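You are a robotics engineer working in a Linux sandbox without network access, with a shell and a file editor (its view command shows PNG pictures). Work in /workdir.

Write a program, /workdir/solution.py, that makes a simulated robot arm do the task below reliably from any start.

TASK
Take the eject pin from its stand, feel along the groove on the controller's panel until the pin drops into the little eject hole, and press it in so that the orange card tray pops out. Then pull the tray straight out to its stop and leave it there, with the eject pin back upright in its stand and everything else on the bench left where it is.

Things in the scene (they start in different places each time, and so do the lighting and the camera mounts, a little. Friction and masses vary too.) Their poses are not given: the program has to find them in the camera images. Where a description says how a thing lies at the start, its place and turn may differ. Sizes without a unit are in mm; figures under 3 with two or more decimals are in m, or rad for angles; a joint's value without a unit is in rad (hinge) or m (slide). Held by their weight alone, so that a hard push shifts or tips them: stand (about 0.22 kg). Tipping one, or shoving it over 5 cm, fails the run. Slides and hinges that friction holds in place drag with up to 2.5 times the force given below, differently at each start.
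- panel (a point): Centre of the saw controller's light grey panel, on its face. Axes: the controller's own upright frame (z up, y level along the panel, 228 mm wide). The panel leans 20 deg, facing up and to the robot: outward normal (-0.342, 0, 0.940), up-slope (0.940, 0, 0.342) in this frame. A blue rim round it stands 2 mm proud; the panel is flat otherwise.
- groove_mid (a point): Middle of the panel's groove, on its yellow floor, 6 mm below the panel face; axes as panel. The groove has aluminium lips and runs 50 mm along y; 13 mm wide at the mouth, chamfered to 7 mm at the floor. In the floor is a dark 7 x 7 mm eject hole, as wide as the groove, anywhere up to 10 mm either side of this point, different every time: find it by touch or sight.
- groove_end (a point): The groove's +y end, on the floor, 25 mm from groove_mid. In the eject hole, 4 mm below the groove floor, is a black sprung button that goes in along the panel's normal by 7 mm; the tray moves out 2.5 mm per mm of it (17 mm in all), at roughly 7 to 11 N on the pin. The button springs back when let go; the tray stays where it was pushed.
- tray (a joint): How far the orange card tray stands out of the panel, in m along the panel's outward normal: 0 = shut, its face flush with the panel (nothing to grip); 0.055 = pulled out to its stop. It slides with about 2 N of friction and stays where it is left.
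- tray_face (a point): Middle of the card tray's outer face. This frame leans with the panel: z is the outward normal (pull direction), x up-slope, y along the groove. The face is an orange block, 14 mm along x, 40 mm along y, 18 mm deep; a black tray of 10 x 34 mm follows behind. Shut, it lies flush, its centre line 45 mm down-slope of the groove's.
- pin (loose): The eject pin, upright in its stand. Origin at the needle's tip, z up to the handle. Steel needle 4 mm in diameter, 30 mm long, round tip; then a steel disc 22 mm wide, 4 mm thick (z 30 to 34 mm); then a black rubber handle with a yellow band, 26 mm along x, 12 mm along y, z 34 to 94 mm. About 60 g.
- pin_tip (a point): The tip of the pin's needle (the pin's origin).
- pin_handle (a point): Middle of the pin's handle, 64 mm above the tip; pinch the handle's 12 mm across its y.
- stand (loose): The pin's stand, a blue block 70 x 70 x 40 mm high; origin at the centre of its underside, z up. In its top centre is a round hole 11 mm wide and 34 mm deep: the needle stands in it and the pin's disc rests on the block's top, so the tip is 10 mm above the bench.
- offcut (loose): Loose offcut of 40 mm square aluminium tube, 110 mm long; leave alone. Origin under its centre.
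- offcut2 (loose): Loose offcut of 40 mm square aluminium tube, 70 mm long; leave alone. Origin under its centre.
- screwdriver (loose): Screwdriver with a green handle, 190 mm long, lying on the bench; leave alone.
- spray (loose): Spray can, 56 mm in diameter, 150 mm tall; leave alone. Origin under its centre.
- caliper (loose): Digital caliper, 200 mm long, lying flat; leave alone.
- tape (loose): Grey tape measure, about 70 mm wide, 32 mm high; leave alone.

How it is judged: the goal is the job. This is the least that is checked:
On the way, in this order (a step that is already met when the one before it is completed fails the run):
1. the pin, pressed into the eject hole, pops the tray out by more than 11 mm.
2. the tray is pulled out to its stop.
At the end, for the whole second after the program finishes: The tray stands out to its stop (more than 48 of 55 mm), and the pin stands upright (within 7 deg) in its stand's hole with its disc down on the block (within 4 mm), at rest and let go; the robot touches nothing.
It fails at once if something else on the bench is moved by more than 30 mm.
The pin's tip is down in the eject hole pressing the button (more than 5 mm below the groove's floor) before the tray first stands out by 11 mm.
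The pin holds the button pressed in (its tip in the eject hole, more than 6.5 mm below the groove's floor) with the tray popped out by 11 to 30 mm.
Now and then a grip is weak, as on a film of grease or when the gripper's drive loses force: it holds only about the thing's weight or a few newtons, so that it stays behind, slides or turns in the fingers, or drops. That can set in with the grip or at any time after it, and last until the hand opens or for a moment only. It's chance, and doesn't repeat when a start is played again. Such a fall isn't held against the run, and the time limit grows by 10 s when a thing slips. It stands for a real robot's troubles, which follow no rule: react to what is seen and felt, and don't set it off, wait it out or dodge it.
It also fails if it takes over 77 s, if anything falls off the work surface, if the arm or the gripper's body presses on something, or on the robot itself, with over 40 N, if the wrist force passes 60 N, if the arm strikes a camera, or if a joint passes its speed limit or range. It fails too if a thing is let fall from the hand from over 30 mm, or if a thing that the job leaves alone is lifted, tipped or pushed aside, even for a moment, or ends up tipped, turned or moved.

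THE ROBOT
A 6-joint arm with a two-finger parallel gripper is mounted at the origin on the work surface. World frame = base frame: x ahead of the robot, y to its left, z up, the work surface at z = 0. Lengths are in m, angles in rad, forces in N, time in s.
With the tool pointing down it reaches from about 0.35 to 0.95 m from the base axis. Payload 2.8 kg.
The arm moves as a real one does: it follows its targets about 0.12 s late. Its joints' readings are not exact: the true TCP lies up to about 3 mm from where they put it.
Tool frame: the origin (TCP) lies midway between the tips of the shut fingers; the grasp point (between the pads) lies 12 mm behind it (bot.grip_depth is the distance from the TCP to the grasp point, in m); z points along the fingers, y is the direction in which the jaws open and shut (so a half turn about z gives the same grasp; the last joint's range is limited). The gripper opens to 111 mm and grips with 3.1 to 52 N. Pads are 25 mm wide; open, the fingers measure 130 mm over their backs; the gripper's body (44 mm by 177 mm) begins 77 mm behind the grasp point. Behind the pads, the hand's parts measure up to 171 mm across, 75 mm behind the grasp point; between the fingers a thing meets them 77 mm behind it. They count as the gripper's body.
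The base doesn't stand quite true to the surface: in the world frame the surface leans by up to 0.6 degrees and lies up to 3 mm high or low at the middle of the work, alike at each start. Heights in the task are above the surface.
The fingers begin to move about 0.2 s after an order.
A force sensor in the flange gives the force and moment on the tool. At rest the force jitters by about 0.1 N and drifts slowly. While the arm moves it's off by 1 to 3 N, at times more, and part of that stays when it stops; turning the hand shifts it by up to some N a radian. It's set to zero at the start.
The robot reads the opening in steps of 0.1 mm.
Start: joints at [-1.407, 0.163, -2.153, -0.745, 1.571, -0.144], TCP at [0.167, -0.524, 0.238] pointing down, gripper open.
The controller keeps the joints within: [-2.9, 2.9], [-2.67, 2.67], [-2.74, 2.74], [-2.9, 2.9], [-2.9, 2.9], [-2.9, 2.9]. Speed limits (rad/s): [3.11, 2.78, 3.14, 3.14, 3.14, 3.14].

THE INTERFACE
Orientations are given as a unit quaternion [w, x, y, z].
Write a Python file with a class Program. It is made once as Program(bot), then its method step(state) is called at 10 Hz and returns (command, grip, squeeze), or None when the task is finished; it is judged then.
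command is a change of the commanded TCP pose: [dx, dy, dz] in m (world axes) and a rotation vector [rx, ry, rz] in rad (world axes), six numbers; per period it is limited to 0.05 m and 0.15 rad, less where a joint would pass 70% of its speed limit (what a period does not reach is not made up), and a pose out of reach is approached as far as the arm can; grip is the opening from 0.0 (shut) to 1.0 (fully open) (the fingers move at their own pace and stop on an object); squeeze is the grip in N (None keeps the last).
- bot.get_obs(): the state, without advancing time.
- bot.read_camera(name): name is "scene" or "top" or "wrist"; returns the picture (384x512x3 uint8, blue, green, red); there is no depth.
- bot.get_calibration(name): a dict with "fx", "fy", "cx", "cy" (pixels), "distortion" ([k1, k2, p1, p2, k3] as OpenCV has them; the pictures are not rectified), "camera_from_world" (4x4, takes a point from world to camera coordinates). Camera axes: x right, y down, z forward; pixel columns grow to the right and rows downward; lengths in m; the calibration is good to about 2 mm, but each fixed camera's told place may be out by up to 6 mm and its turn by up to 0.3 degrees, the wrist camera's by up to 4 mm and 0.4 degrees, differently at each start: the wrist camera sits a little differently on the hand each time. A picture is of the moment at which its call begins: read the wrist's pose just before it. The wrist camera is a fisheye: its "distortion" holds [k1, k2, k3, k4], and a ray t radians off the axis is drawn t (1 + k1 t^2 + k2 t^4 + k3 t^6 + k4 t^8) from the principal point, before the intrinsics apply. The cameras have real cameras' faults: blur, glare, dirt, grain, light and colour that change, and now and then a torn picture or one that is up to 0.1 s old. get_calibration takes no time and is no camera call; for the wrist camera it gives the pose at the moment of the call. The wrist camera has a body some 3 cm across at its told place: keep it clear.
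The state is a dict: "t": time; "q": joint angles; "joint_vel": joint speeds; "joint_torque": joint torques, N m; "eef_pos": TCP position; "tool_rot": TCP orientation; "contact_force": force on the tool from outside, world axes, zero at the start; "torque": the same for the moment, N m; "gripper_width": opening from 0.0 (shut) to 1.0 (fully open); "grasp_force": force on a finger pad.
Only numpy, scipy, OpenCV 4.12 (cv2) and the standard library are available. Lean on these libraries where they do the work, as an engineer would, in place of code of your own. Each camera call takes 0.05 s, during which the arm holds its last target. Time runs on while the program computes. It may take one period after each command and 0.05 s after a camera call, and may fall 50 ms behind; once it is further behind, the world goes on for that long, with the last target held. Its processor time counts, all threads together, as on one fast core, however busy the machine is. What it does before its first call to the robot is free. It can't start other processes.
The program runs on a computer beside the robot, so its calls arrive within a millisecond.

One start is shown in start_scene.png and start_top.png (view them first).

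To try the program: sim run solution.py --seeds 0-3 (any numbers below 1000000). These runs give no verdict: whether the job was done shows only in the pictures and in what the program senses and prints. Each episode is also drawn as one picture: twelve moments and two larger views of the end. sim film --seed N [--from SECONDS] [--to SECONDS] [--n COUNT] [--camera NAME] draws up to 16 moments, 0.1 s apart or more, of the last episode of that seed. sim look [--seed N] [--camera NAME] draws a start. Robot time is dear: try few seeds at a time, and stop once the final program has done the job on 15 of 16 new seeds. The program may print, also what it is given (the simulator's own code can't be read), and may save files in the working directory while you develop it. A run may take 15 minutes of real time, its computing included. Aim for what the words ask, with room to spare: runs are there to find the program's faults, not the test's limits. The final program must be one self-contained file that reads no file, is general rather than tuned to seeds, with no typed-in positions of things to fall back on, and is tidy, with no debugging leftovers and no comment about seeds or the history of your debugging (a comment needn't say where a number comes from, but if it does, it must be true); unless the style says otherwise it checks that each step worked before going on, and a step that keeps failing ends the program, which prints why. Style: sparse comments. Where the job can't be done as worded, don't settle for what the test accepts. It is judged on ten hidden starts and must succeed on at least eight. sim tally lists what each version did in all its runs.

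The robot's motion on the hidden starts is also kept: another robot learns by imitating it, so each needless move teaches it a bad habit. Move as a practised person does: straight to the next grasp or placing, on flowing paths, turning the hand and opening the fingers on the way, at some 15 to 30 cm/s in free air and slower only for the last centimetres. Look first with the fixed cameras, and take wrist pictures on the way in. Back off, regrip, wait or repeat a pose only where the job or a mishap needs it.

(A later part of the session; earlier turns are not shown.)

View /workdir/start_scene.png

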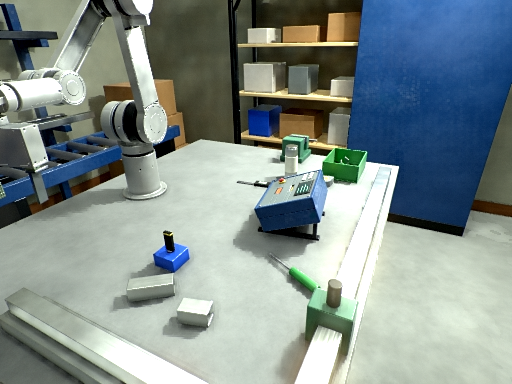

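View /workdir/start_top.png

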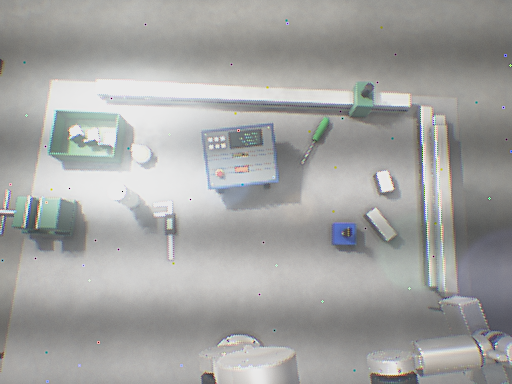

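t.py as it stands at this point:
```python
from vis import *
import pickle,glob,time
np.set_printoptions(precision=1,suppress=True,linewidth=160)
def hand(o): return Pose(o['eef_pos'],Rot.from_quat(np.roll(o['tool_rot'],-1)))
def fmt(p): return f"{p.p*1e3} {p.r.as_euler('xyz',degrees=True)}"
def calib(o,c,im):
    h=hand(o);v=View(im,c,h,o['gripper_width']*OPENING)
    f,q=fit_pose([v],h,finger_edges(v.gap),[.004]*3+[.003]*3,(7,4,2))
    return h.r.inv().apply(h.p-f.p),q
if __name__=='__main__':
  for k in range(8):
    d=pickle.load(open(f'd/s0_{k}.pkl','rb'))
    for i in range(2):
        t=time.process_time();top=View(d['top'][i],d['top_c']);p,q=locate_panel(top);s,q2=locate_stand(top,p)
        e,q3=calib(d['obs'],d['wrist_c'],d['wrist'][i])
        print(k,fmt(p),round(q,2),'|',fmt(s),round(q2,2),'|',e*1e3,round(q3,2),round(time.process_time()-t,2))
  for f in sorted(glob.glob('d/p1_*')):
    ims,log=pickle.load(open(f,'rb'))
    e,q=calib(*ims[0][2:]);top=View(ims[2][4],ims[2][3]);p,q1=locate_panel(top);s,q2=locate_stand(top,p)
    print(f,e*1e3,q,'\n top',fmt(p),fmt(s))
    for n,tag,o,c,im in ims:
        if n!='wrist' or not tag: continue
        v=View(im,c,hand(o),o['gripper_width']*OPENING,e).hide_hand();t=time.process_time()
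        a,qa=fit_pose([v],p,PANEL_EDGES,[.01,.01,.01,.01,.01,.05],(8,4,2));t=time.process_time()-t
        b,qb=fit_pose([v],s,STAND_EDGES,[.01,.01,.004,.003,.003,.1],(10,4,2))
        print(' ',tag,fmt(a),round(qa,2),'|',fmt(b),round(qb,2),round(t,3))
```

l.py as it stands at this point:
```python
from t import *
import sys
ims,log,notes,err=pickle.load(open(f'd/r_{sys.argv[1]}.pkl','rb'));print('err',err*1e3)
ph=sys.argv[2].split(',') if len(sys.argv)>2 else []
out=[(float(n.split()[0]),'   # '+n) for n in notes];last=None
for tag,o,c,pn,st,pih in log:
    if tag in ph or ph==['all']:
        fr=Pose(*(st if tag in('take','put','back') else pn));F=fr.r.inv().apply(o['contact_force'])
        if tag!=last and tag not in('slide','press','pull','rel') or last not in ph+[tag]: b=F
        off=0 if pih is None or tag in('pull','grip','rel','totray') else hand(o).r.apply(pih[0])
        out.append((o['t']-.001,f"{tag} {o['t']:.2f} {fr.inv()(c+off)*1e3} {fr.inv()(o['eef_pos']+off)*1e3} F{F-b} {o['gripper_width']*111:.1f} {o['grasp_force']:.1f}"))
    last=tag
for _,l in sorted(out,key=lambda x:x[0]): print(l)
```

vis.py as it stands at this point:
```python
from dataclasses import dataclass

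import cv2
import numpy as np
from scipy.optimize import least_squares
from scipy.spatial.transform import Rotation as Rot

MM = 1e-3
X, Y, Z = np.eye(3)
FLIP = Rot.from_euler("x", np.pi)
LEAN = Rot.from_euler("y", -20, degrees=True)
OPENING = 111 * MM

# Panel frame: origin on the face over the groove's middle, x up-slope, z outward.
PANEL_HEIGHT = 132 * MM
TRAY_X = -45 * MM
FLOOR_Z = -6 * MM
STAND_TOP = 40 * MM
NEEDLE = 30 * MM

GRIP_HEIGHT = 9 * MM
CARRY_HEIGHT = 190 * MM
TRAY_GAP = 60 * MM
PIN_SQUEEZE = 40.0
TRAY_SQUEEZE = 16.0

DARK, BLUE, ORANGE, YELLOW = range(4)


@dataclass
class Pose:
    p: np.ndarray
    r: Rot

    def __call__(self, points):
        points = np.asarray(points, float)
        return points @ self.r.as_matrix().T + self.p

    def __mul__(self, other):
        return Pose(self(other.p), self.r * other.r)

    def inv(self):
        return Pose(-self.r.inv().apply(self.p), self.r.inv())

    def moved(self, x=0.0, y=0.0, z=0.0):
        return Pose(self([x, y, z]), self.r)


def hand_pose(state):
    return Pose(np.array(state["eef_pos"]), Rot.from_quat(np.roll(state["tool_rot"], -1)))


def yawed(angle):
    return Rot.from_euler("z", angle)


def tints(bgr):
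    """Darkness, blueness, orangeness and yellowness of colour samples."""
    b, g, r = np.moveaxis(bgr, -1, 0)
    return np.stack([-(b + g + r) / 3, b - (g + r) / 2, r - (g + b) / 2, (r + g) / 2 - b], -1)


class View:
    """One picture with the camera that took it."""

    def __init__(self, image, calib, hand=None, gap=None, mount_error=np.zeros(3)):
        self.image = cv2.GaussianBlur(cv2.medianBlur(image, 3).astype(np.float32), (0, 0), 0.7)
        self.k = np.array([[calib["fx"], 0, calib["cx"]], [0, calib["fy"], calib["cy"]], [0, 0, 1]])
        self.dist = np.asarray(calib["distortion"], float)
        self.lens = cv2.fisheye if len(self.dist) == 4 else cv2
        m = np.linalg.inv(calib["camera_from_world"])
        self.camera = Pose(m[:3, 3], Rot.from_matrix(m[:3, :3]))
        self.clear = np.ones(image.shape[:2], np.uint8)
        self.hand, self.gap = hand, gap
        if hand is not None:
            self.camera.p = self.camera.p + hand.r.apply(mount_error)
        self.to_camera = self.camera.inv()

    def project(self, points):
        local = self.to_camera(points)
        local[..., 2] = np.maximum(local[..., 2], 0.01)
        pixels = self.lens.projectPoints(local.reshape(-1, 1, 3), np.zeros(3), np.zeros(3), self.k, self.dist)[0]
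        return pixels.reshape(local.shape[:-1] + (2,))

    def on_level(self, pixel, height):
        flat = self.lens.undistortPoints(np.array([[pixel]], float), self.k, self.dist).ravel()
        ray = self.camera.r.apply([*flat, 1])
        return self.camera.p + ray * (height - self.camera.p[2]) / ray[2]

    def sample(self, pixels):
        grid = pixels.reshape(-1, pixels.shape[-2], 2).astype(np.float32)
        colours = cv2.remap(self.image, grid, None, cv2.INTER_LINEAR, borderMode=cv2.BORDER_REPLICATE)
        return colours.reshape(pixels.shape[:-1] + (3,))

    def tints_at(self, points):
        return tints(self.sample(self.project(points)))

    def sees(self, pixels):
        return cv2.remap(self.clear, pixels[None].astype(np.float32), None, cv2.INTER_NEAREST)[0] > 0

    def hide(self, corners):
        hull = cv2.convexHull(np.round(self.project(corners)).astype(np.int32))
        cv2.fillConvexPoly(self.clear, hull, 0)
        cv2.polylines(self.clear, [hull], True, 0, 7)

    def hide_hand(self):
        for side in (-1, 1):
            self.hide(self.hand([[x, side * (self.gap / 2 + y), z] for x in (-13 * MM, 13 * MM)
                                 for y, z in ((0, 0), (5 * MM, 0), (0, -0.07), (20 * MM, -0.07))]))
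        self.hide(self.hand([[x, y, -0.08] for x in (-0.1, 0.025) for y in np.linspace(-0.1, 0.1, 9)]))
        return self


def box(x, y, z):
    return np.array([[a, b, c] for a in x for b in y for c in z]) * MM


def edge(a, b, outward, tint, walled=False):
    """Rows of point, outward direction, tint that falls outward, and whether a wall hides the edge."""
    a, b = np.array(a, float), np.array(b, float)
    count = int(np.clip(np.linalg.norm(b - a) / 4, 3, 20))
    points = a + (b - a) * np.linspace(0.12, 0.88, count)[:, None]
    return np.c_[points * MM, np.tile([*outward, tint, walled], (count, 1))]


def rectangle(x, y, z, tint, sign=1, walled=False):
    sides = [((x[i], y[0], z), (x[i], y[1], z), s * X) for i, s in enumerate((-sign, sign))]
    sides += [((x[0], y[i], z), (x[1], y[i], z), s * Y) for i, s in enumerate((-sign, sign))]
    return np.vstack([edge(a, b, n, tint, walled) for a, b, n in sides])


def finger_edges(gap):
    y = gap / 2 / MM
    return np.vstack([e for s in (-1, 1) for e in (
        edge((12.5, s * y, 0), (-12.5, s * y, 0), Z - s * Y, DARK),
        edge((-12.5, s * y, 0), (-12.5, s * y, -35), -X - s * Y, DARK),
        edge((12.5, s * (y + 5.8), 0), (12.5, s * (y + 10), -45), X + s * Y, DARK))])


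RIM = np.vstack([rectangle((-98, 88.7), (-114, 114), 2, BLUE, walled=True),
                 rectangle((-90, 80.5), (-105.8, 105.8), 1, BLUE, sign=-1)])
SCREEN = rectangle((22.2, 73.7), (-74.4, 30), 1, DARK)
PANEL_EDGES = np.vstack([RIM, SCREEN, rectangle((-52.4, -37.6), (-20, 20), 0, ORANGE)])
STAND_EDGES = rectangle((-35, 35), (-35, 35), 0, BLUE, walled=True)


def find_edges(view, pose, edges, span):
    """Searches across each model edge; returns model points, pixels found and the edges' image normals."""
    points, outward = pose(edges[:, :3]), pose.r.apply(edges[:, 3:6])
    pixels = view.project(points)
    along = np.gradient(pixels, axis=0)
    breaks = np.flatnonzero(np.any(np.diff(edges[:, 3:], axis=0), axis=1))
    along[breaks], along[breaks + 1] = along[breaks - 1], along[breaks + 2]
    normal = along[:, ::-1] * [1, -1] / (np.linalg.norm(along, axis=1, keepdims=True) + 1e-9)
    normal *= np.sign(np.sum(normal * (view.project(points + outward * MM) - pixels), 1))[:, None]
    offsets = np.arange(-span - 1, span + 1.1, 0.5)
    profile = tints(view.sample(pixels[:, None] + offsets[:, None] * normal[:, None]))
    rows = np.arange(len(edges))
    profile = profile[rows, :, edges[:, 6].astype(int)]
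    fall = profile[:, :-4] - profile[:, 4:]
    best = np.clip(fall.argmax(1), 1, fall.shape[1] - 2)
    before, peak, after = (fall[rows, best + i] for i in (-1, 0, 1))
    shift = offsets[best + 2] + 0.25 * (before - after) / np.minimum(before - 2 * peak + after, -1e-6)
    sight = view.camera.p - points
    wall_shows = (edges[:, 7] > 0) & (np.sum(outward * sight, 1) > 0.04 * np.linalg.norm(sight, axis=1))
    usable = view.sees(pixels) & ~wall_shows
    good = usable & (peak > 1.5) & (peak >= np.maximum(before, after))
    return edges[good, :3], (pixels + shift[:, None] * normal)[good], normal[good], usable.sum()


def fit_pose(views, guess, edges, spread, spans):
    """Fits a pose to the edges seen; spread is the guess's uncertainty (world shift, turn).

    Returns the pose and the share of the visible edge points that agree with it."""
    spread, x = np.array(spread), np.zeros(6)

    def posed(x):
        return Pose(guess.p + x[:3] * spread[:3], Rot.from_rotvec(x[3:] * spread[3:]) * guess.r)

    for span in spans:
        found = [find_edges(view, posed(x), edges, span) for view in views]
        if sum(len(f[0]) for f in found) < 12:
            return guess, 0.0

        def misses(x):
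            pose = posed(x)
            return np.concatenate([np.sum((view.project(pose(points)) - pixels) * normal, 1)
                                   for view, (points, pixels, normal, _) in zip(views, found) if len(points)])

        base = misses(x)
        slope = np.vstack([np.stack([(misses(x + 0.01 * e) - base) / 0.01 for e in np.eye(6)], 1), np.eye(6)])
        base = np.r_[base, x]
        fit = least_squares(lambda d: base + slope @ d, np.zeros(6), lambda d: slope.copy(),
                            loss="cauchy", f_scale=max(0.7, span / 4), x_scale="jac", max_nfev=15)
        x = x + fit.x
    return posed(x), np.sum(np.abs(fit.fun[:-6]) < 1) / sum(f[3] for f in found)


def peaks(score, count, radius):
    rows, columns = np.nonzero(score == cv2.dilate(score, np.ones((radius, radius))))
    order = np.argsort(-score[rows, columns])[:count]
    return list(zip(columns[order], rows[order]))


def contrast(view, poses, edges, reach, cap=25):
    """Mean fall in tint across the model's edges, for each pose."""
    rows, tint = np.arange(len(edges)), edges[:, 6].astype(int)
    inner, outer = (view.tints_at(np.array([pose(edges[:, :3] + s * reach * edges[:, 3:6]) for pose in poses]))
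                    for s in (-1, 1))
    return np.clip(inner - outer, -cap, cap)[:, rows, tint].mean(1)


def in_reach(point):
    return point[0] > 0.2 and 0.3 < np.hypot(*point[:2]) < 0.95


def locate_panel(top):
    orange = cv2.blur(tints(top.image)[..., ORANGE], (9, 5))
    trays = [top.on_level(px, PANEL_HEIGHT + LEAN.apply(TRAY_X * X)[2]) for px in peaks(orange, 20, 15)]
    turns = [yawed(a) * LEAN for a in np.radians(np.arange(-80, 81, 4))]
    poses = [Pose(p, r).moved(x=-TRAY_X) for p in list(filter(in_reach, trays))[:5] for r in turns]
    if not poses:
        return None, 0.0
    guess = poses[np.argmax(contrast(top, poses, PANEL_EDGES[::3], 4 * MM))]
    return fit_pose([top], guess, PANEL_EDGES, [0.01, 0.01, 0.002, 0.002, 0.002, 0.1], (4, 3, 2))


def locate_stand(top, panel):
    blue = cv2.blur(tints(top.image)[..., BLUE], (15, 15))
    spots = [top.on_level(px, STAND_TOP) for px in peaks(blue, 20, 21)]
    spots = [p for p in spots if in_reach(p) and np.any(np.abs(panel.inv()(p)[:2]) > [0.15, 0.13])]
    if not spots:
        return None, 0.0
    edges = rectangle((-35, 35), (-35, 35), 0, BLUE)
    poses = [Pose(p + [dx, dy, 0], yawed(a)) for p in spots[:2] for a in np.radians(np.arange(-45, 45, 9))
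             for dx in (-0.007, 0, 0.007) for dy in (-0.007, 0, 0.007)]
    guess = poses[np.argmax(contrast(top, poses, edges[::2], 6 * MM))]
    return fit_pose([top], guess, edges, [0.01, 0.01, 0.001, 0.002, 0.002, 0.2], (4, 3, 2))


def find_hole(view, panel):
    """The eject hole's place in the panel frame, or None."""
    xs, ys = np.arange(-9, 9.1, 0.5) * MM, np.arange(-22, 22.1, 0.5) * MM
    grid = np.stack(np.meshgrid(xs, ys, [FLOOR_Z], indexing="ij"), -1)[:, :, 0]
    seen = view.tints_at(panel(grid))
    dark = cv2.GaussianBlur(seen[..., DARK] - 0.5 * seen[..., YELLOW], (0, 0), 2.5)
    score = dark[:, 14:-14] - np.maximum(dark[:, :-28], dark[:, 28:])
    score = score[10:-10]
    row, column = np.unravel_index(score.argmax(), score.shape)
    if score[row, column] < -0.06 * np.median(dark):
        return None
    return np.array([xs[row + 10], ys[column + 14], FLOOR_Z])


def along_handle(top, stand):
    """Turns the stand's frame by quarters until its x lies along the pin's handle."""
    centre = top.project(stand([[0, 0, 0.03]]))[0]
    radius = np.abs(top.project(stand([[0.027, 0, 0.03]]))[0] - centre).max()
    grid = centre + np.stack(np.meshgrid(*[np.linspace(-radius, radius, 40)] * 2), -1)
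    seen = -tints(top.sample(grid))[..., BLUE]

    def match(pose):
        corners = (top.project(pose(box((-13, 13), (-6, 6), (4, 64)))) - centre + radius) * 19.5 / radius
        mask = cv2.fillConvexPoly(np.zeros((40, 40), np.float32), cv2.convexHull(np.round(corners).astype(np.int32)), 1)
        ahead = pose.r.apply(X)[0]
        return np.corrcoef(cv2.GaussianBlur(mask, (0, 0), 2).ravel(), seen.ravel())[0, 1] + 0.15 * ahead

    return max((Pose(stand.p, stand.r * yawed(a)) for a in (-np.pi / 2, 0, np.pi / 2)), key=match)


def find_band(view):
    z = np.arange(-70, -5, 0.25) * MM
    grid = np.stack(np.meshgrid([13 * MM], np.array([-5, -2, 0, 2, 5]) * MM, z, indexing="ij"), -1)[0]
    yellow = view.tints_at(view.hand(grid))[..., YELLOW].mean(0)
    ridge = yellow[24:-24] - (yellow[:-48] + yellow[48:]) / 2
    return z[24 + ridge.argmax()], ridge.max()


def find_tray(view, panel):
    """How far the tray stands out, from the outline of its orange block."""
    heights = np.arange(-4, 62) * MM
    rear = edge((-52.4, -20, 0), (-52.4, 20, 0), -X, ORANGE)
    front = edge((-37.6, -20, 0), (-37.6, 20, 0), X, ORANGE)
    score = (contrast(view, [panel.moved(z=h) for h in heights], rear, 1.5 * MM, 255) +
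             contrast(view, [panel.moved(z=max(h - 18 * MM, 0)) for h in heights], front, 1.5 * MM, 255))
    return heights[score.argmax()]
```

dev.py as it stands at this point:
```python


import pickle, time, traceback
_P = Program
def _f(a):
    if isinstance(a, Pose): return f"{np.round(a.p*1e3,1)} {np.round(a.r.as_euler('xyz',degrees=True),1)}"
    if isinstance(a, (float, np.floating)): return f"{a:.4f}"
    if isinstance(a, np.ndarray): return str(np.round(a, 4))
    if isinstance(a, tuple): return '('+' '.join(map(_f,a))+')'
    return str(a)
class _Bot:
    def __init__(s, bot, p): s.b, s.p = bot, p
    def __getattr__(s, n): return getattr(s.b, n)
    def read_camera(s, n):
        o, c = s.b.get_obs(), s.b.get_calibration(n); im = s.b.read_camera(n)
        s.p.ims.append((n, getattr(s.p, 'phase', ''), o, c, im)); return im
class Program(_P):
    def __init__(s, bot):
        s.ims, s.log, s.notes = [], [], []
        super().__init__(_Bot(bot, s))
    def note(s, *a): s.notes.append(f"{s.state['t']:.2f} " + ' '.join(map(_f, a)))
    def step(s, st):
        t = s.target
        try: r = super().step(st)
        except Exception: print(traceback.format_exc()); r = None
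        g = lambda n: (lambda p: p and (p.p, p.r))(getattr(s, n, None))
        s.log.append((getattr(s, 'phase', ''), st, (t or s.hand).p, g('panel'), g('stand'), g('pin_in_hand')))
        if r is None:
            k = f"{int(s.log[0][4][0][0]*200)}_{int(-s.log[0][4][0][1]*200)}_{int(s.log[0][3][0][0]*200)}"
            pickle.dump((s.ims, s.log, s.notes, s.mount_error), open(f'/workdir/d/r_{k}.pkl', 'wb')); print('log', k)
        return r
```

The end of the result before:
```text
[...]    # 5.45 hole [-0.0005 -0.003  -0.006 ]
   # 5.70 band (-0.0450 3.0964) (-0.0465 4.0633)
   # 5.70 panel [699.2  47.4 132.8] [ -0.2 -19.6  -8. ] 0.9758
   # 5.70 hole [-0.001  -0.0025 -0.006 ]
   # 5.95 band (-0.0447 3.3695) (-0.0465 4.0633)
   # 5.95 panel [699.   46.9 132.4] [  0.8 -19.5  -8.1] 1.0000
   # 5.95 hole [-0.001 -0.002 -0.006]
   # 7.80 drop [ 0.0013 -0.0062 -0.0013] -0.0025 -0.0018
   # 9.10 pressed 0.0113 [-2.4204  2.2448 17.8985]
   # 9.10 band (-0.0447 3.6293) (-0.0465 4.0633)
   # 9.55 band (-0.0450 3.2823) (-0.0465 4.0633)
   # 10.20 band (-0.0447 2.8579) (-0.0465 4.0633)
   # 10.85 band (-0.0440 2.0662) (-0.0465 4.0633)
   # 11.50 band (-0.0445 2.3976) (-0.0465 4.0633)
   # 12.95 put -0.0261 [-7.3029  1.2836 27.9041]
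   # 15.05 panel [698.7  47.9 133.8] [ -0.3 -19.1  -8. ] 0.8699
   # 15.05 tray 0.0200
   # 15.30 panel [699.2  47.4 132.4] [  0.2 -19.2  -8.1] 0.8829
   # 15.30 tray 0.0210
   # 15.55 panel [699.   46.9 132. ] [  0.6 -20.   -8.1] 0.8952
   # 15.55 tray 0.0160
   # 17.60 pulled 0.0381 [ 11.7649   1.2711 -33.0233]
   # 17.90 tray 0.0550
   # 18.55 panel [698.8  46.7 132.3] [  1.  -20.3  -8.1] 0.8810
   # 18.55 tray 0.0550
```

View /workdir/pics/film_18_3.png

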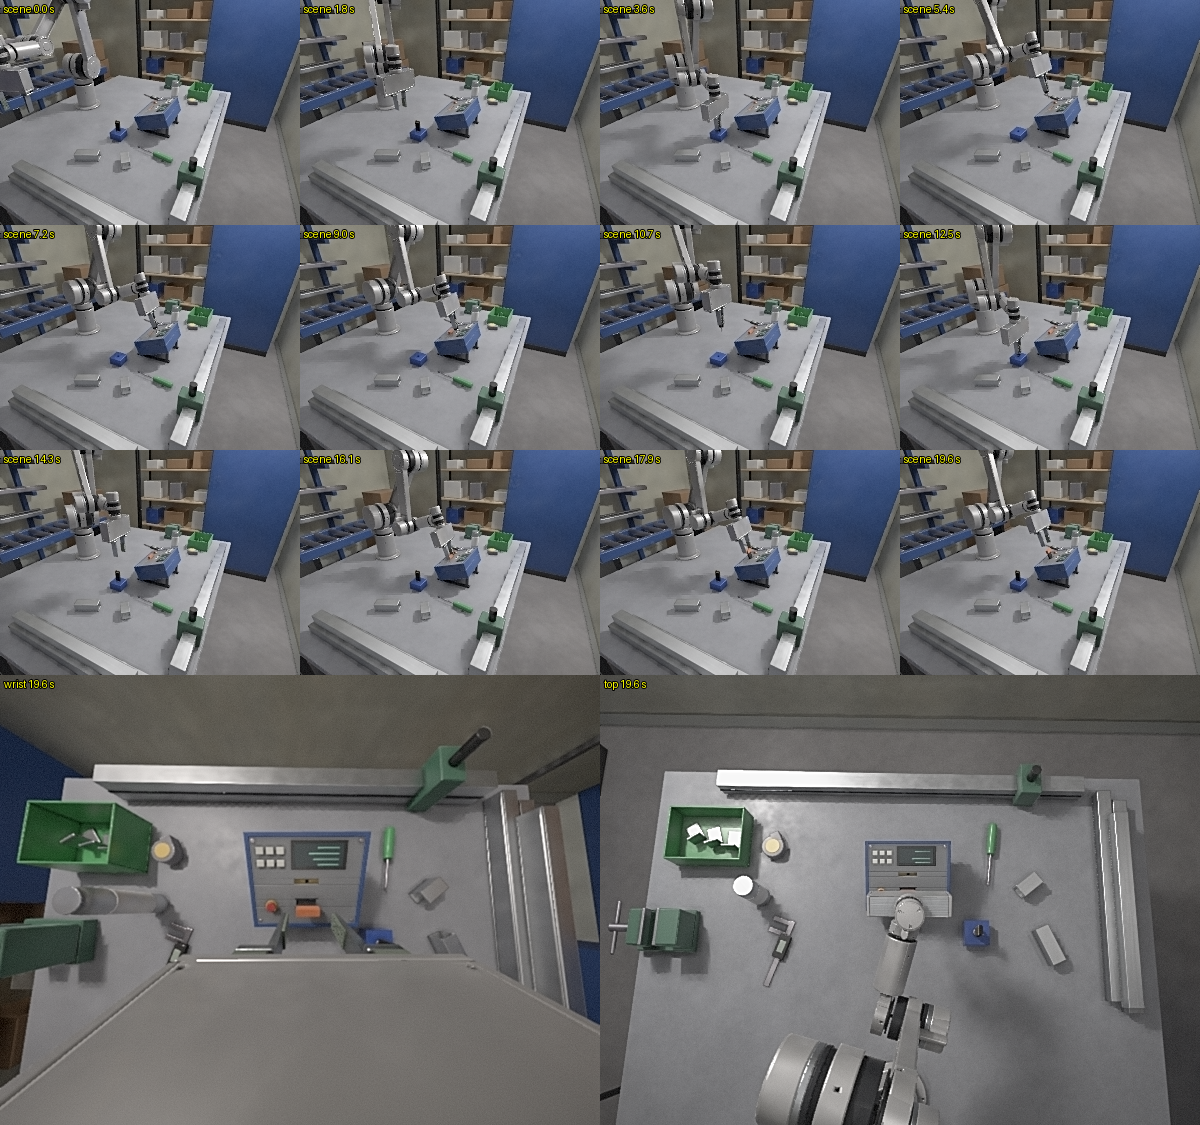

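```bash
cd /workdir; cat > w.py <<'E'
from t import *
import sys
def cr(im,c,r,s):
    x=im[c[1]-r:c[1]+r,c[0]-r:c[0]+r].astype(np.float32); x=(np.clip(x/np.percentile(x,99),0,1)**.7*255).astype(np.uint8)
    return cv2.resize(x,(s,s),interpolation=cv2.INTER_CUBIC)
ims=pickle.load(open(f'd/r_{sys.argv[1]}.pkl','rb'))[0]
a,b=float(sys.argv[2]),float(sys.argv[3]);r=int(sys.argv[4]) if len(sys.argv)>4 else 50
W=[]
for x in ims:
    if a<=x[2]['t']<=b:
        w=cr(x[4],(276,230),r,300) if x[0]=='wrist' and r<150 else cv2.resize(x[4],(300,300));cv2.putText(w,f"{x[2]['t']:.2f} {x[2]['gripper_width']*111:.1f}",(3,15),0,.5,(0,255,255));W.append(w)
W+=[W[0]*0]*(-len(W)%6)
cv2.imwrite('m.png',np.vstack([np.hstack(W[i:i+6]) for i in range(0,len(W),6)]))
E
python3 w.py 88_45_139 3 12; python3 l.py 88_45_139 carry,land,slide,press,put | grep -v '#'
```

View /workdir/m.png

```text
err [-3.4 -0.4 -0.6]
carry 3.45 [-236.  -307.5  -43.1] [-235.1 -307.1  -41.5] F[0. 0. 0.] 11.7 40.0
carry 3.60 [-234.8 -307.5  -39.9] [-234.8 -307.3  -41.8] F[0.2 0.5 2.4] 11.7 40.0
carry 3.70 [-231.4 -307.4  -30.5] [-235.4 -306.9  -41.3] F[ 0.3  0.5 -0.4] 11.7 40.0
carry 3.80 [-226.  -307.3  -14.6] [-235.1 -305.9  -35. ] F[ 0.4 -0.4 -1.1] 11.7 40.0
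carry 3.90 [-218.1 -307.3    7. ] [-229.7 -305.8  -20. ] F[-0.2  1.1 -1.8] 11.7 40.0
carry 4.05 [-209.2 -307.6   29.8] [-215.3 -307.8    8.6] F[2.2 0.1 1.3] 11.7 40.0
carry 4.15 [-200.5 -306.4   52.9] [-211.8 -306.7   24.6] F[-0.5  0.4 -1.2] 11.7 40.0
carry 4.25 [-189.3 -301.8   75.1] [-202.6 -307.1   47.3] F[0.7 0.6 0.6] 11.7 40.0
carry 4.35 [-175.4 -291.9   94.5] [-190.  -305.1   71.5] F[0.7 0.3 1. ] 11.7 40.0
carry 4.45 [-159.3 -275.5  107.8] [-175.1 -296.3   92.2] F[0.5 1.2 1.7] 11.7 40.0
carry 4.55 [-142.8 -254.2  113. ] [-158.3 -281.2  107. ] F[-0.7 -1.4  1.2] 11.7 40.0
carry 4.70 [-127.2 -230.6  111.6] [-140.5 -255.5  113.7] F[-0.2 -0.9  0.9] 11.7 40.0
carry 4.80 [-112.5 -206.3  106.7] [-128.1 -236.   113.7] F[-1.8 -0.3 -0.2] 11.7 40.0
carry 4.90 [ -97.5 -182.1  101.6] [-112.4 -212.4  110.4] F[-0.7  1.   0.4] 12.0 4.2
carry 5.00 [ -82.6 -157.7   96.6] [ -98.2 -187.8  104.3] F[-1.9  0.6  0.2] 11.7 40.0
carry 5.10 [ -67.7 -133.3   91.6] [ -83.4 -162.7   98.7] F[-1.   1.8 -0. ] 11.7 40.0
carry 5.20 [ -52.7 -108.8   86.7] [ -68.2 -138.    93.7] F[-0.9 -0.4  0.5] 11.7 40.0
carry 5.35 [-37.7 -84.4  81.8] [ -51.9 -108.5   86.1] F[-2.3 -0.5 -1.1] 11.7 40.0
carry 5.45 [-26.8 -64.4  74.3] [-41.5 -93.3  81.9] F[-1.9 -0.8 -1.5] 11.7 40.0
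carry 5.60 [-12.9 -41.   66.9] [-25.6 -64.4  73.9] F[-1.7 -1.4 -1.3] 11.7 40.0
carry 5.70 [ -4.6 -27.   56. ] [-13.  -46.6  70.3] F[-0.9 -1.1  0.2] 11.7 40.0
carry 5.85 [ -1.4 -20.2  43.3] [ -5.2 -27.6  54.8] F[-1.  -0.8  0.5] 11.7 40.0
carry 5.95 [ -0.2 -17.5  33.6] [ -1.3 -22.1  46.8] F[-1.8 -0.2  1. ] 11.7 40.0
carry 6.10 [ -0.3 -16.1  23.5] [ -1.4 -18.6  32.1] F[-3.  -0.6 -0.2] 11.7 40.0
carry 6.20 [  0.  -14.7  13.5] [  0.8 -17.2  26.1] F[-2.4 -0.9  0.6] 11.7 40.0
carry 6.30 [  0.1 -13.5   4.4] [  1.3 -15.7  16.5] F[-2.7 -0.7  0.2] 11.7 40.0
land 6.40 [ -0.  -13.1   1.1] [ -0.2 -14.4   5.8] F[0. 0. 0.] 11.7 40.0
land 6.50 [ -0.2 -12.9   0.3] [ -1.6 -13.7  -0.4] F[ 1.8 -0.3 -0.2] 11.7 40.0
land 6.60 [ -0.  -12.7  -0.5] [ -0.6 -13.4  -0.5] F[ 0.9 -0.7  0.3] 11.7 40.0
land 6.70 [  0.1 -12.4  -1.3] [  0.5 -13.1   0.2] F[ 1.3 -1.1  0.7] 11.7 40.0
land 6.80 [  0.2 -12.2  -2.2] [  1.3 -12.9   0.6] F[ 0.8 -1.5  0.7] 11.7 40.0
land 6.90 [  0.2 -12.   -3. ] [  1.2 -12.6  -0.2] F[-0.2 -1.1  0.7] 11.7 40.0
slide 7.00 [  0.1 -11.8  -3.8] [  1.  -12.4  -1.5] F[-0.5 -1.   5.6] 11.7 40.0
slide 7.10 [  0.2 -11.   -3.8] [  1.5 -12.3  -2. ] F[-4.7 -2.5 15. ] 11.7 40.0
slide 7.20 [  0.  -10.1  -3.5] [  1.6 -12.   -2. ] F[-4.  -4.  12.2] 11.7 40.0
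slide 7.30 [-0.1 -9.3 -3.3] [  1.5 -11.6  -1.9] F[-3.6 -5.6 11.3] 11.7 40.0
slide 7.40 [-0.2 -8.4 -3.2] [  1.4 -10.9  -1.9] F[-2.  -5.7 10.1] 11.7 40.1
slide 7.50 [-0.3 -7.5 -3.1] [ 1.2 -9.9 -1.8] F[-0.4 -4.3  8.7] 11.7 40.0
slide 7.60 [-0.3 -6.5 -3.1] [ 1.2 -8.8 -1.7] F[-1.1 -3.5  5.6] 11.7 40.0
slide 7.70 [-0.2 -5.6 -3.1] [ 1.3 -7.6 -1.5] F[-1.3 -3.2  3.4] 11.7 40.0
press 7.80 [-0.2 -4.7 -3.2] [ 1.3 -6.2 -1.3] F[-1.4 -1.3  1.3] 11.7 40.0
press 7.90 [-0.2 -4.6 -4.4] [ 1.2 -5.1 -1.4] F[-1.  -1.   0.8] 11.7 40.0
press 8.00 [-0.3 -4.6 -5.6] [ 0.9 -4.8 -2.8] F[0.7 0.8 1. ] 11.7 40.0
press 8.10 [-0.4 -4.6 -6.8] [ 0.3 -4.7 -4.7] F[0.7 2.9 1.7] 11.7 40.0
press 8.20 [-0.4 -4.5 -8. ] [ 0.1 -4.6 -6.1] F[-0.9  2.5 14.4] 11.7 40.0
press 8.30 [-0.5 -4.5 -9.2] [ 0.2 -4.6 -7. ] F[-0.4  2.3 14.8] 11.7 40.0
press 8.40 [ -0.5  -4.4 -10.4] [ 0.2 -4.5 -8.2] F[-0.1  2.1 14.6] 11.7 40.0
press 8.50 [ -0.5  -4.3 -11.6] [ 0.3 -4.5 -9.4] F[-0.1  2.2 15.4] 11.7 40.0
press 8.60 [ -0.5  -4.3 -12.1] [  0.2  -4.5 -10.5] F[-0.   2.4 15.8] 11.7 40.0
press 8.70 [ -0.5  -4.2 -12.6] [  0.2  -4.4 -11.3] F[ 0.5  1.8 15.7] 11.7 40.0
press 8.80 [ -0.5  -4.2 -13.1] [  0.3  -4.4 -11.7] F[-0.3  1.6 16. ] 11.7 40.0
press 8.90 [ -0.5  -4.1 -13.6] [  0.3  -4.4 -12.2] F[-0.5  1.1 16.1] 11.7 40.0
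press 9.00 [ -0.5  -4.1 -14.1] [  0.3  -4.4 -12.6] F[-0.7  1.  16. ] 11.7 40.0
put 11.85 [0.2 0.  7. ] [ 3.5  3.3 14.7] F[0. 0. 0.] 11.7 40.0
put 11.95 [-0.  0.  5.] [1.5 2.9 7.8] F[-0.4  0.4 -1.2] 11.7 40.0
put 12.05 [0. 0. 3.] [1.  1.7 5.6] F[-0.1  0.6 -0.4] 11.7 40.0
put 12.15 [0.1 0.  1. ] [1.4 0.6 4.9] F[0.  0.1 0.2] 11.7 40.0
put 12.25 [ 0.2 -0.  -1. ] [ 1.2 -0.1  3. ] F[0.1 0.3 0. ] 11.7 40.0
put 12.35 [ 0.1 -0.  -3. ] [ 0.8 -0.3  0.4] F[-0.9  0.2 -0.5] 11.7 40.0
put 12.45 [ 0.1 -0.  -5. ] [ 0.5 -0.4 -2.1] F[ 0.4  0.1 -1. ] 11.7 40.0
put 12.55 [  0.1  -0.  -11. ] [ 0.7 -0.5 -4.2] F[-0.7 -0.3 -0.3] 11.7 40.0
put 12.65 [  0.2  -0.  -17. ] [ 1.2 -0.6 -8.5] F[ 0.2 -0.2  0.3] 11.7 40.0
put 12.75 [  0.1  -0.  -23. ] [  0.4  -0.4 -15.8] F[-0.8  0.5 -0.4] 11.7 40.0
put 12.85 [ -0.    0.  -26.5] [ -0.4  -0.3 -22.7] F[ 0.   0.4 -0.4] 11.7 40.0
put 12.95 [  0.1  -0.  -28.3] [  0.3  -0.4 -26.1] F[-7.7  1.6 27.5] 11.7 40.0
put 13.05 [  0.3  -0.1 -28.3] [  1.8  -0.8 -26.1] F[-8.8  2.  32.2] 11.7 40.0
put 13.15 [  0.3  -0.1 -28.3] [  2.   -0.8 -26.1] F[-8.4  1.6 28.7] 11.7 40.0
```

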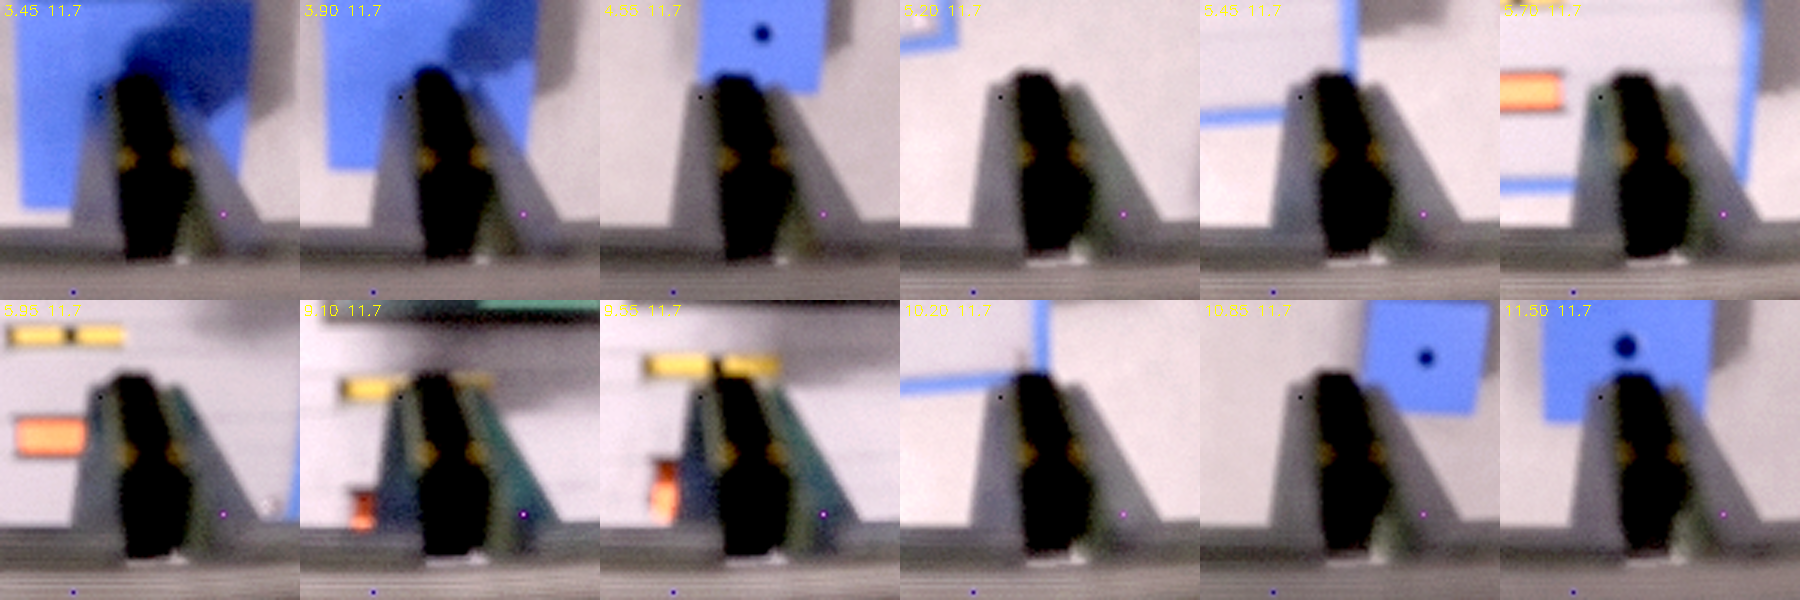

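```bash
cd /workdir; python3 - <<'E'
s=open('vis.py').read()
a=s.index("def find_band(view)");b=s.index("def find_tray")
s=s[:a]+'''class HeldPin:
    """Follows the pin between the fingers by its yellow band and the far end of its black handle."""

    DOWN = np.arange(-0.75, -0.08, 0.002)
    ACROSS = np.arange(0, 0.26, 0.002)
    BAND = np.array([13, 0, 89]) * MM
    END = np.array([13, 0, 34]) * MM

    def __init__(self, view, pose):
        self.first = self.pose = pose
        self.eye = view.hand.inv()(view.camera.p)
        self.features = self.first_features = self.measure(view, self.slope(pose(self.BAND)))

    def slope(self, point):
        return (point[0] - self.eye[0]) / (point[2] - self.eye[2])

    def measure(self, view, expected=None):
        """Slopes of the rays to the band and to the handle's end, and the band's profile across."""
        rays = np.stack(np.meshgrid(self.DOWN, self.ACROSS, [1], indexing="ij"), -1)[:, :, 0]
        coarse = view.project(view.hand(self.eye + rays[::5, ::3]))
        pixels = cv2.remap(coarse.astype(np.float32), *np.meshgrid(np.arange(rays.shape[1], dtype=np.float32) / 3,
                           np.arange(rays.shape[0], dtype=np.float32) / 5), cv2.INTER_LINEAR, borderMode=cv2.BORDER_REPLICATE)
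        seen = tints(view.sample(pixels))
        middle = -self.eye[1] * self.DOWN / (self.BAND[0] - self.eye[0])
        offside = np.abs(self.ACROSS - middle[:, None]) * (self.BAND[0] - self.eye[0]) / self.DOWN[:, None]
        light = -np.average(seen[..., DARK], 1, offside < 3.5 * MM)
        yellow = seen[..., YELLOW]
        ridge = yellow - np.maximum(np.roll(yellow, 14, 0), np.roll(yellow, -14, 0)).clip(0)
        strength = np.average(ridge, 1, offside < 8 * MM)
        black = np.percentile(light, 10)
        beyond = np.roll(light, -25)
        strength *= beyond < black + 0.3 * (np.percentile(light, 90) - black)
        strength[:14] = strength[-40:] = 0
        if expected is not None:
            strength *= np.abs(self.DOWN - expected) < 0.06
        top = strength.argmax()
        if strength[top] < 1.5:
            return None
        weight = (strength[top - 10:top + 11] - 0.4 * strength[top]).clip(0)
        band = np.average(self.DOWN[top - 10:top + 11], weights=weight)
        shade = np.log(light - black + 15)
        rise = np.roll(shade, -4) - np.roll(shade, 4)
        rise[:top + 25] = rise[-5:] = 0
        ends = find_peaks(rise, height=0.5 * rise.max())[0]
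        if not len(ends):
            return None
        return band, self.DOWN[ends[0]], ridge[top - 5:top + 6].mean(0).clip(0)

    def update(self, view):
        """Returns how far the tip has moved since the last look, or None if the pin cannot be made out."""
        features = self.measure(view)
        if features is None:
            return None
        band, end, profile = features
        if abs(band - self.features[0]) < 0.005 and abs(end - self.features[1]) < 0.02:
            return 0.0
        first_band, first_end, first_profile = self.first_features
        scales = np.arange(0.88, 1.45, 0.005)
        scale = scales[np.argmax([np.corrcoef(np.interp(self.ACROSS * s, self.ACROSS, first_profile), profile)[0, 1]
                                  for s in scales])]

        def misses(x):
            pose = self.shifted(*x)
            at_band, at_end = (self.slope(pose(p)) - self.slope(self.first(p)) for p in (self.BAND, self.END))
            depth = (pose(self.BAND) - self.eye)[2] / (self.first(self.BAND) - self.eye)[2]
            return [(at_band - band + first_band) / 0.002, (at_end - end + first_end) / 0.004, (depth - scale) / 0.025,
                    x[0] / 0.006, x[1] / 0.02, x[2] / 0.1]

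        pose = self.shifted(*least_squares(misses, np.zeros(3), x_scale=[0.01, 0.01, 0.1], max_nfev=8).x)
        moved = np.linalg.norm(pose.p - self.pose.p)
        self.pose, self.features = pose, features
        return moved

    def shifted(self, x, z, angle):
        pads, turn = -0.018 * Z, Rot.from_rotvec(angle * Y)
        return Pose(pads + turn.apply(self.first.p - pads) + [x, 0, z], turn * self.first.r)


'''+s[b:]
s=s.replace("from scipy.spatial","from scipy.signal import find_peaks\nfrom scipy.spatial")
open('vis.py','w').write(s)
E
cat > t4.py <<'E'
from t import *
import sys
np.set_printoptions(precision=1,suppress=True,linewidth=200)
for f in sorted(glob.glob('d/r_*')) if len(sys.argv)<2 else [f'd/r_{k}.pkl' for k in sys.argv[1:]]:
    ims,log,notes,err=pickle.load(open(f,'rb'));pih=Pose(*[l[5] for l in log if l[5]][0]);H=None;print(f)
    for n,tag,o,c,im in ims:
        if n=='wrist' and .08<o['gripper_width']<.13:
            v=View(im,c,hand(o),.012,err)
            if H is None: H=HeldPin(v,pih);print(' ref',np.round(H.features[:2],4).tolist(),H.slope(pih(H.BAND)),H.slope(pih(H.END)));continue
            t=time.process_time();m=H.update(v);t=time.process_time()-t;F=H.measure(v)
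            print(f" {o['t']:.2f}",F and np.round((np.array(F[:2])-H.first_features[:2])*1e3,1),m,(H.pose.p-pih.p)*1e3,np.degrees((H.pose.r*pih.r.inv()).as_rotvec()[1]).round(1),round(t,3))
E
python3 t4.py
```

```text
d/r_111_37_135.pkl
 ref [-0.5352, -0.37] -0.5268493180835402 -0.3566684894191387
 4.30 [1.7 6. ] 0.0 [0. 0. 0.] 0.0 0.005
 4.95 [ 3.1 -4. ] 0.0 [0. 0. 0.] 0.0 0.005
 5.20 [ 0.5 -4. ] 0.0 [0. 0. 0.] 0.0 0.004
 5.45 [1.9 0. ] 0.0 [0. 0. 0.] 0.0 0.006
 5.70 [1.7 0. ] 0.0 [0. 0. 0.] 0.0 0.004
 5.95 [ 1.1 -4. ] 0.0 [0. 0. 0.] 0.0 0.005
 9.80 [ 3.5 -4. ] 0.0 [0. 0. 0.] 0.0 0.004
 10.25 [ 1.4 -4. ] 0.0 [0. 0. 0.] 0.0 0.006
 10.90 [ 1.5 -4. ] 0.0 [0. 0. 0.] 0.0 0.004
 11.55 [1.6 0. ] 0.0 [0. 0. 0.] 0.0 0.005
d/r_88_45_139.pkl
 ref [-0.5033, -0.346] -0.5116925286412951 -0.3467578805999483
 3.90 [-1.1 10. ] 0.0 [0. 0. 0.] 0.0 0.004
 4.55 [-0.3 -2. ] 0.0 [0. 0. 0.] 0.0 0.004
 5.20 [9.1 2. ] 0.002840322781150719 [-0.8  0.   2.7] -0.3 0.012
 5.45 [ 9.8 -2. ] 0.0 [-0.8  0.   2.7] -0.3 0.004
 5.70 [ 9.4 -2. ] 0.0 [-0.8  0.   2.7] -0.3 0.003
 5.95 [ 8.6 -2. ] 0.0 [-0.8  0.   2.7] -0.3 0.004
 9.10 [9.7 4. ] 0.0 [-0.8  0.   2.7] -0.3 0.003
 9.55 [ 9.2 -4. ] 0.0 [-0.8  0.   2.7] -0.3 0.003
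 10.20 [9.9 2. ] 0.0 [-0.8  0.   2.7] -0.3 0.003
 10.85 [9.8 4. ] 0.0 [-0.8  0.   2.7] -0.3 0.004
 11.50 [ 9.9 -2. ] 0.0 [-0.8  0.   2.7] -0.3 0.003
d/r_90_46_118.pkl
Traceback (most recent call last):
  File "/workdir/t4.py", line 9, in <module>
    if H is None: H=HeldPin(v,pih);print(' ref',np.round(H.features[:2],4).tolist(),H.slope(pih(H.BAND)),H.slope(pih(H.END)));continue
                                                         ~~~~~~~~~~^^^^
TypeError: 'NoneType' object is not subscriptable
```

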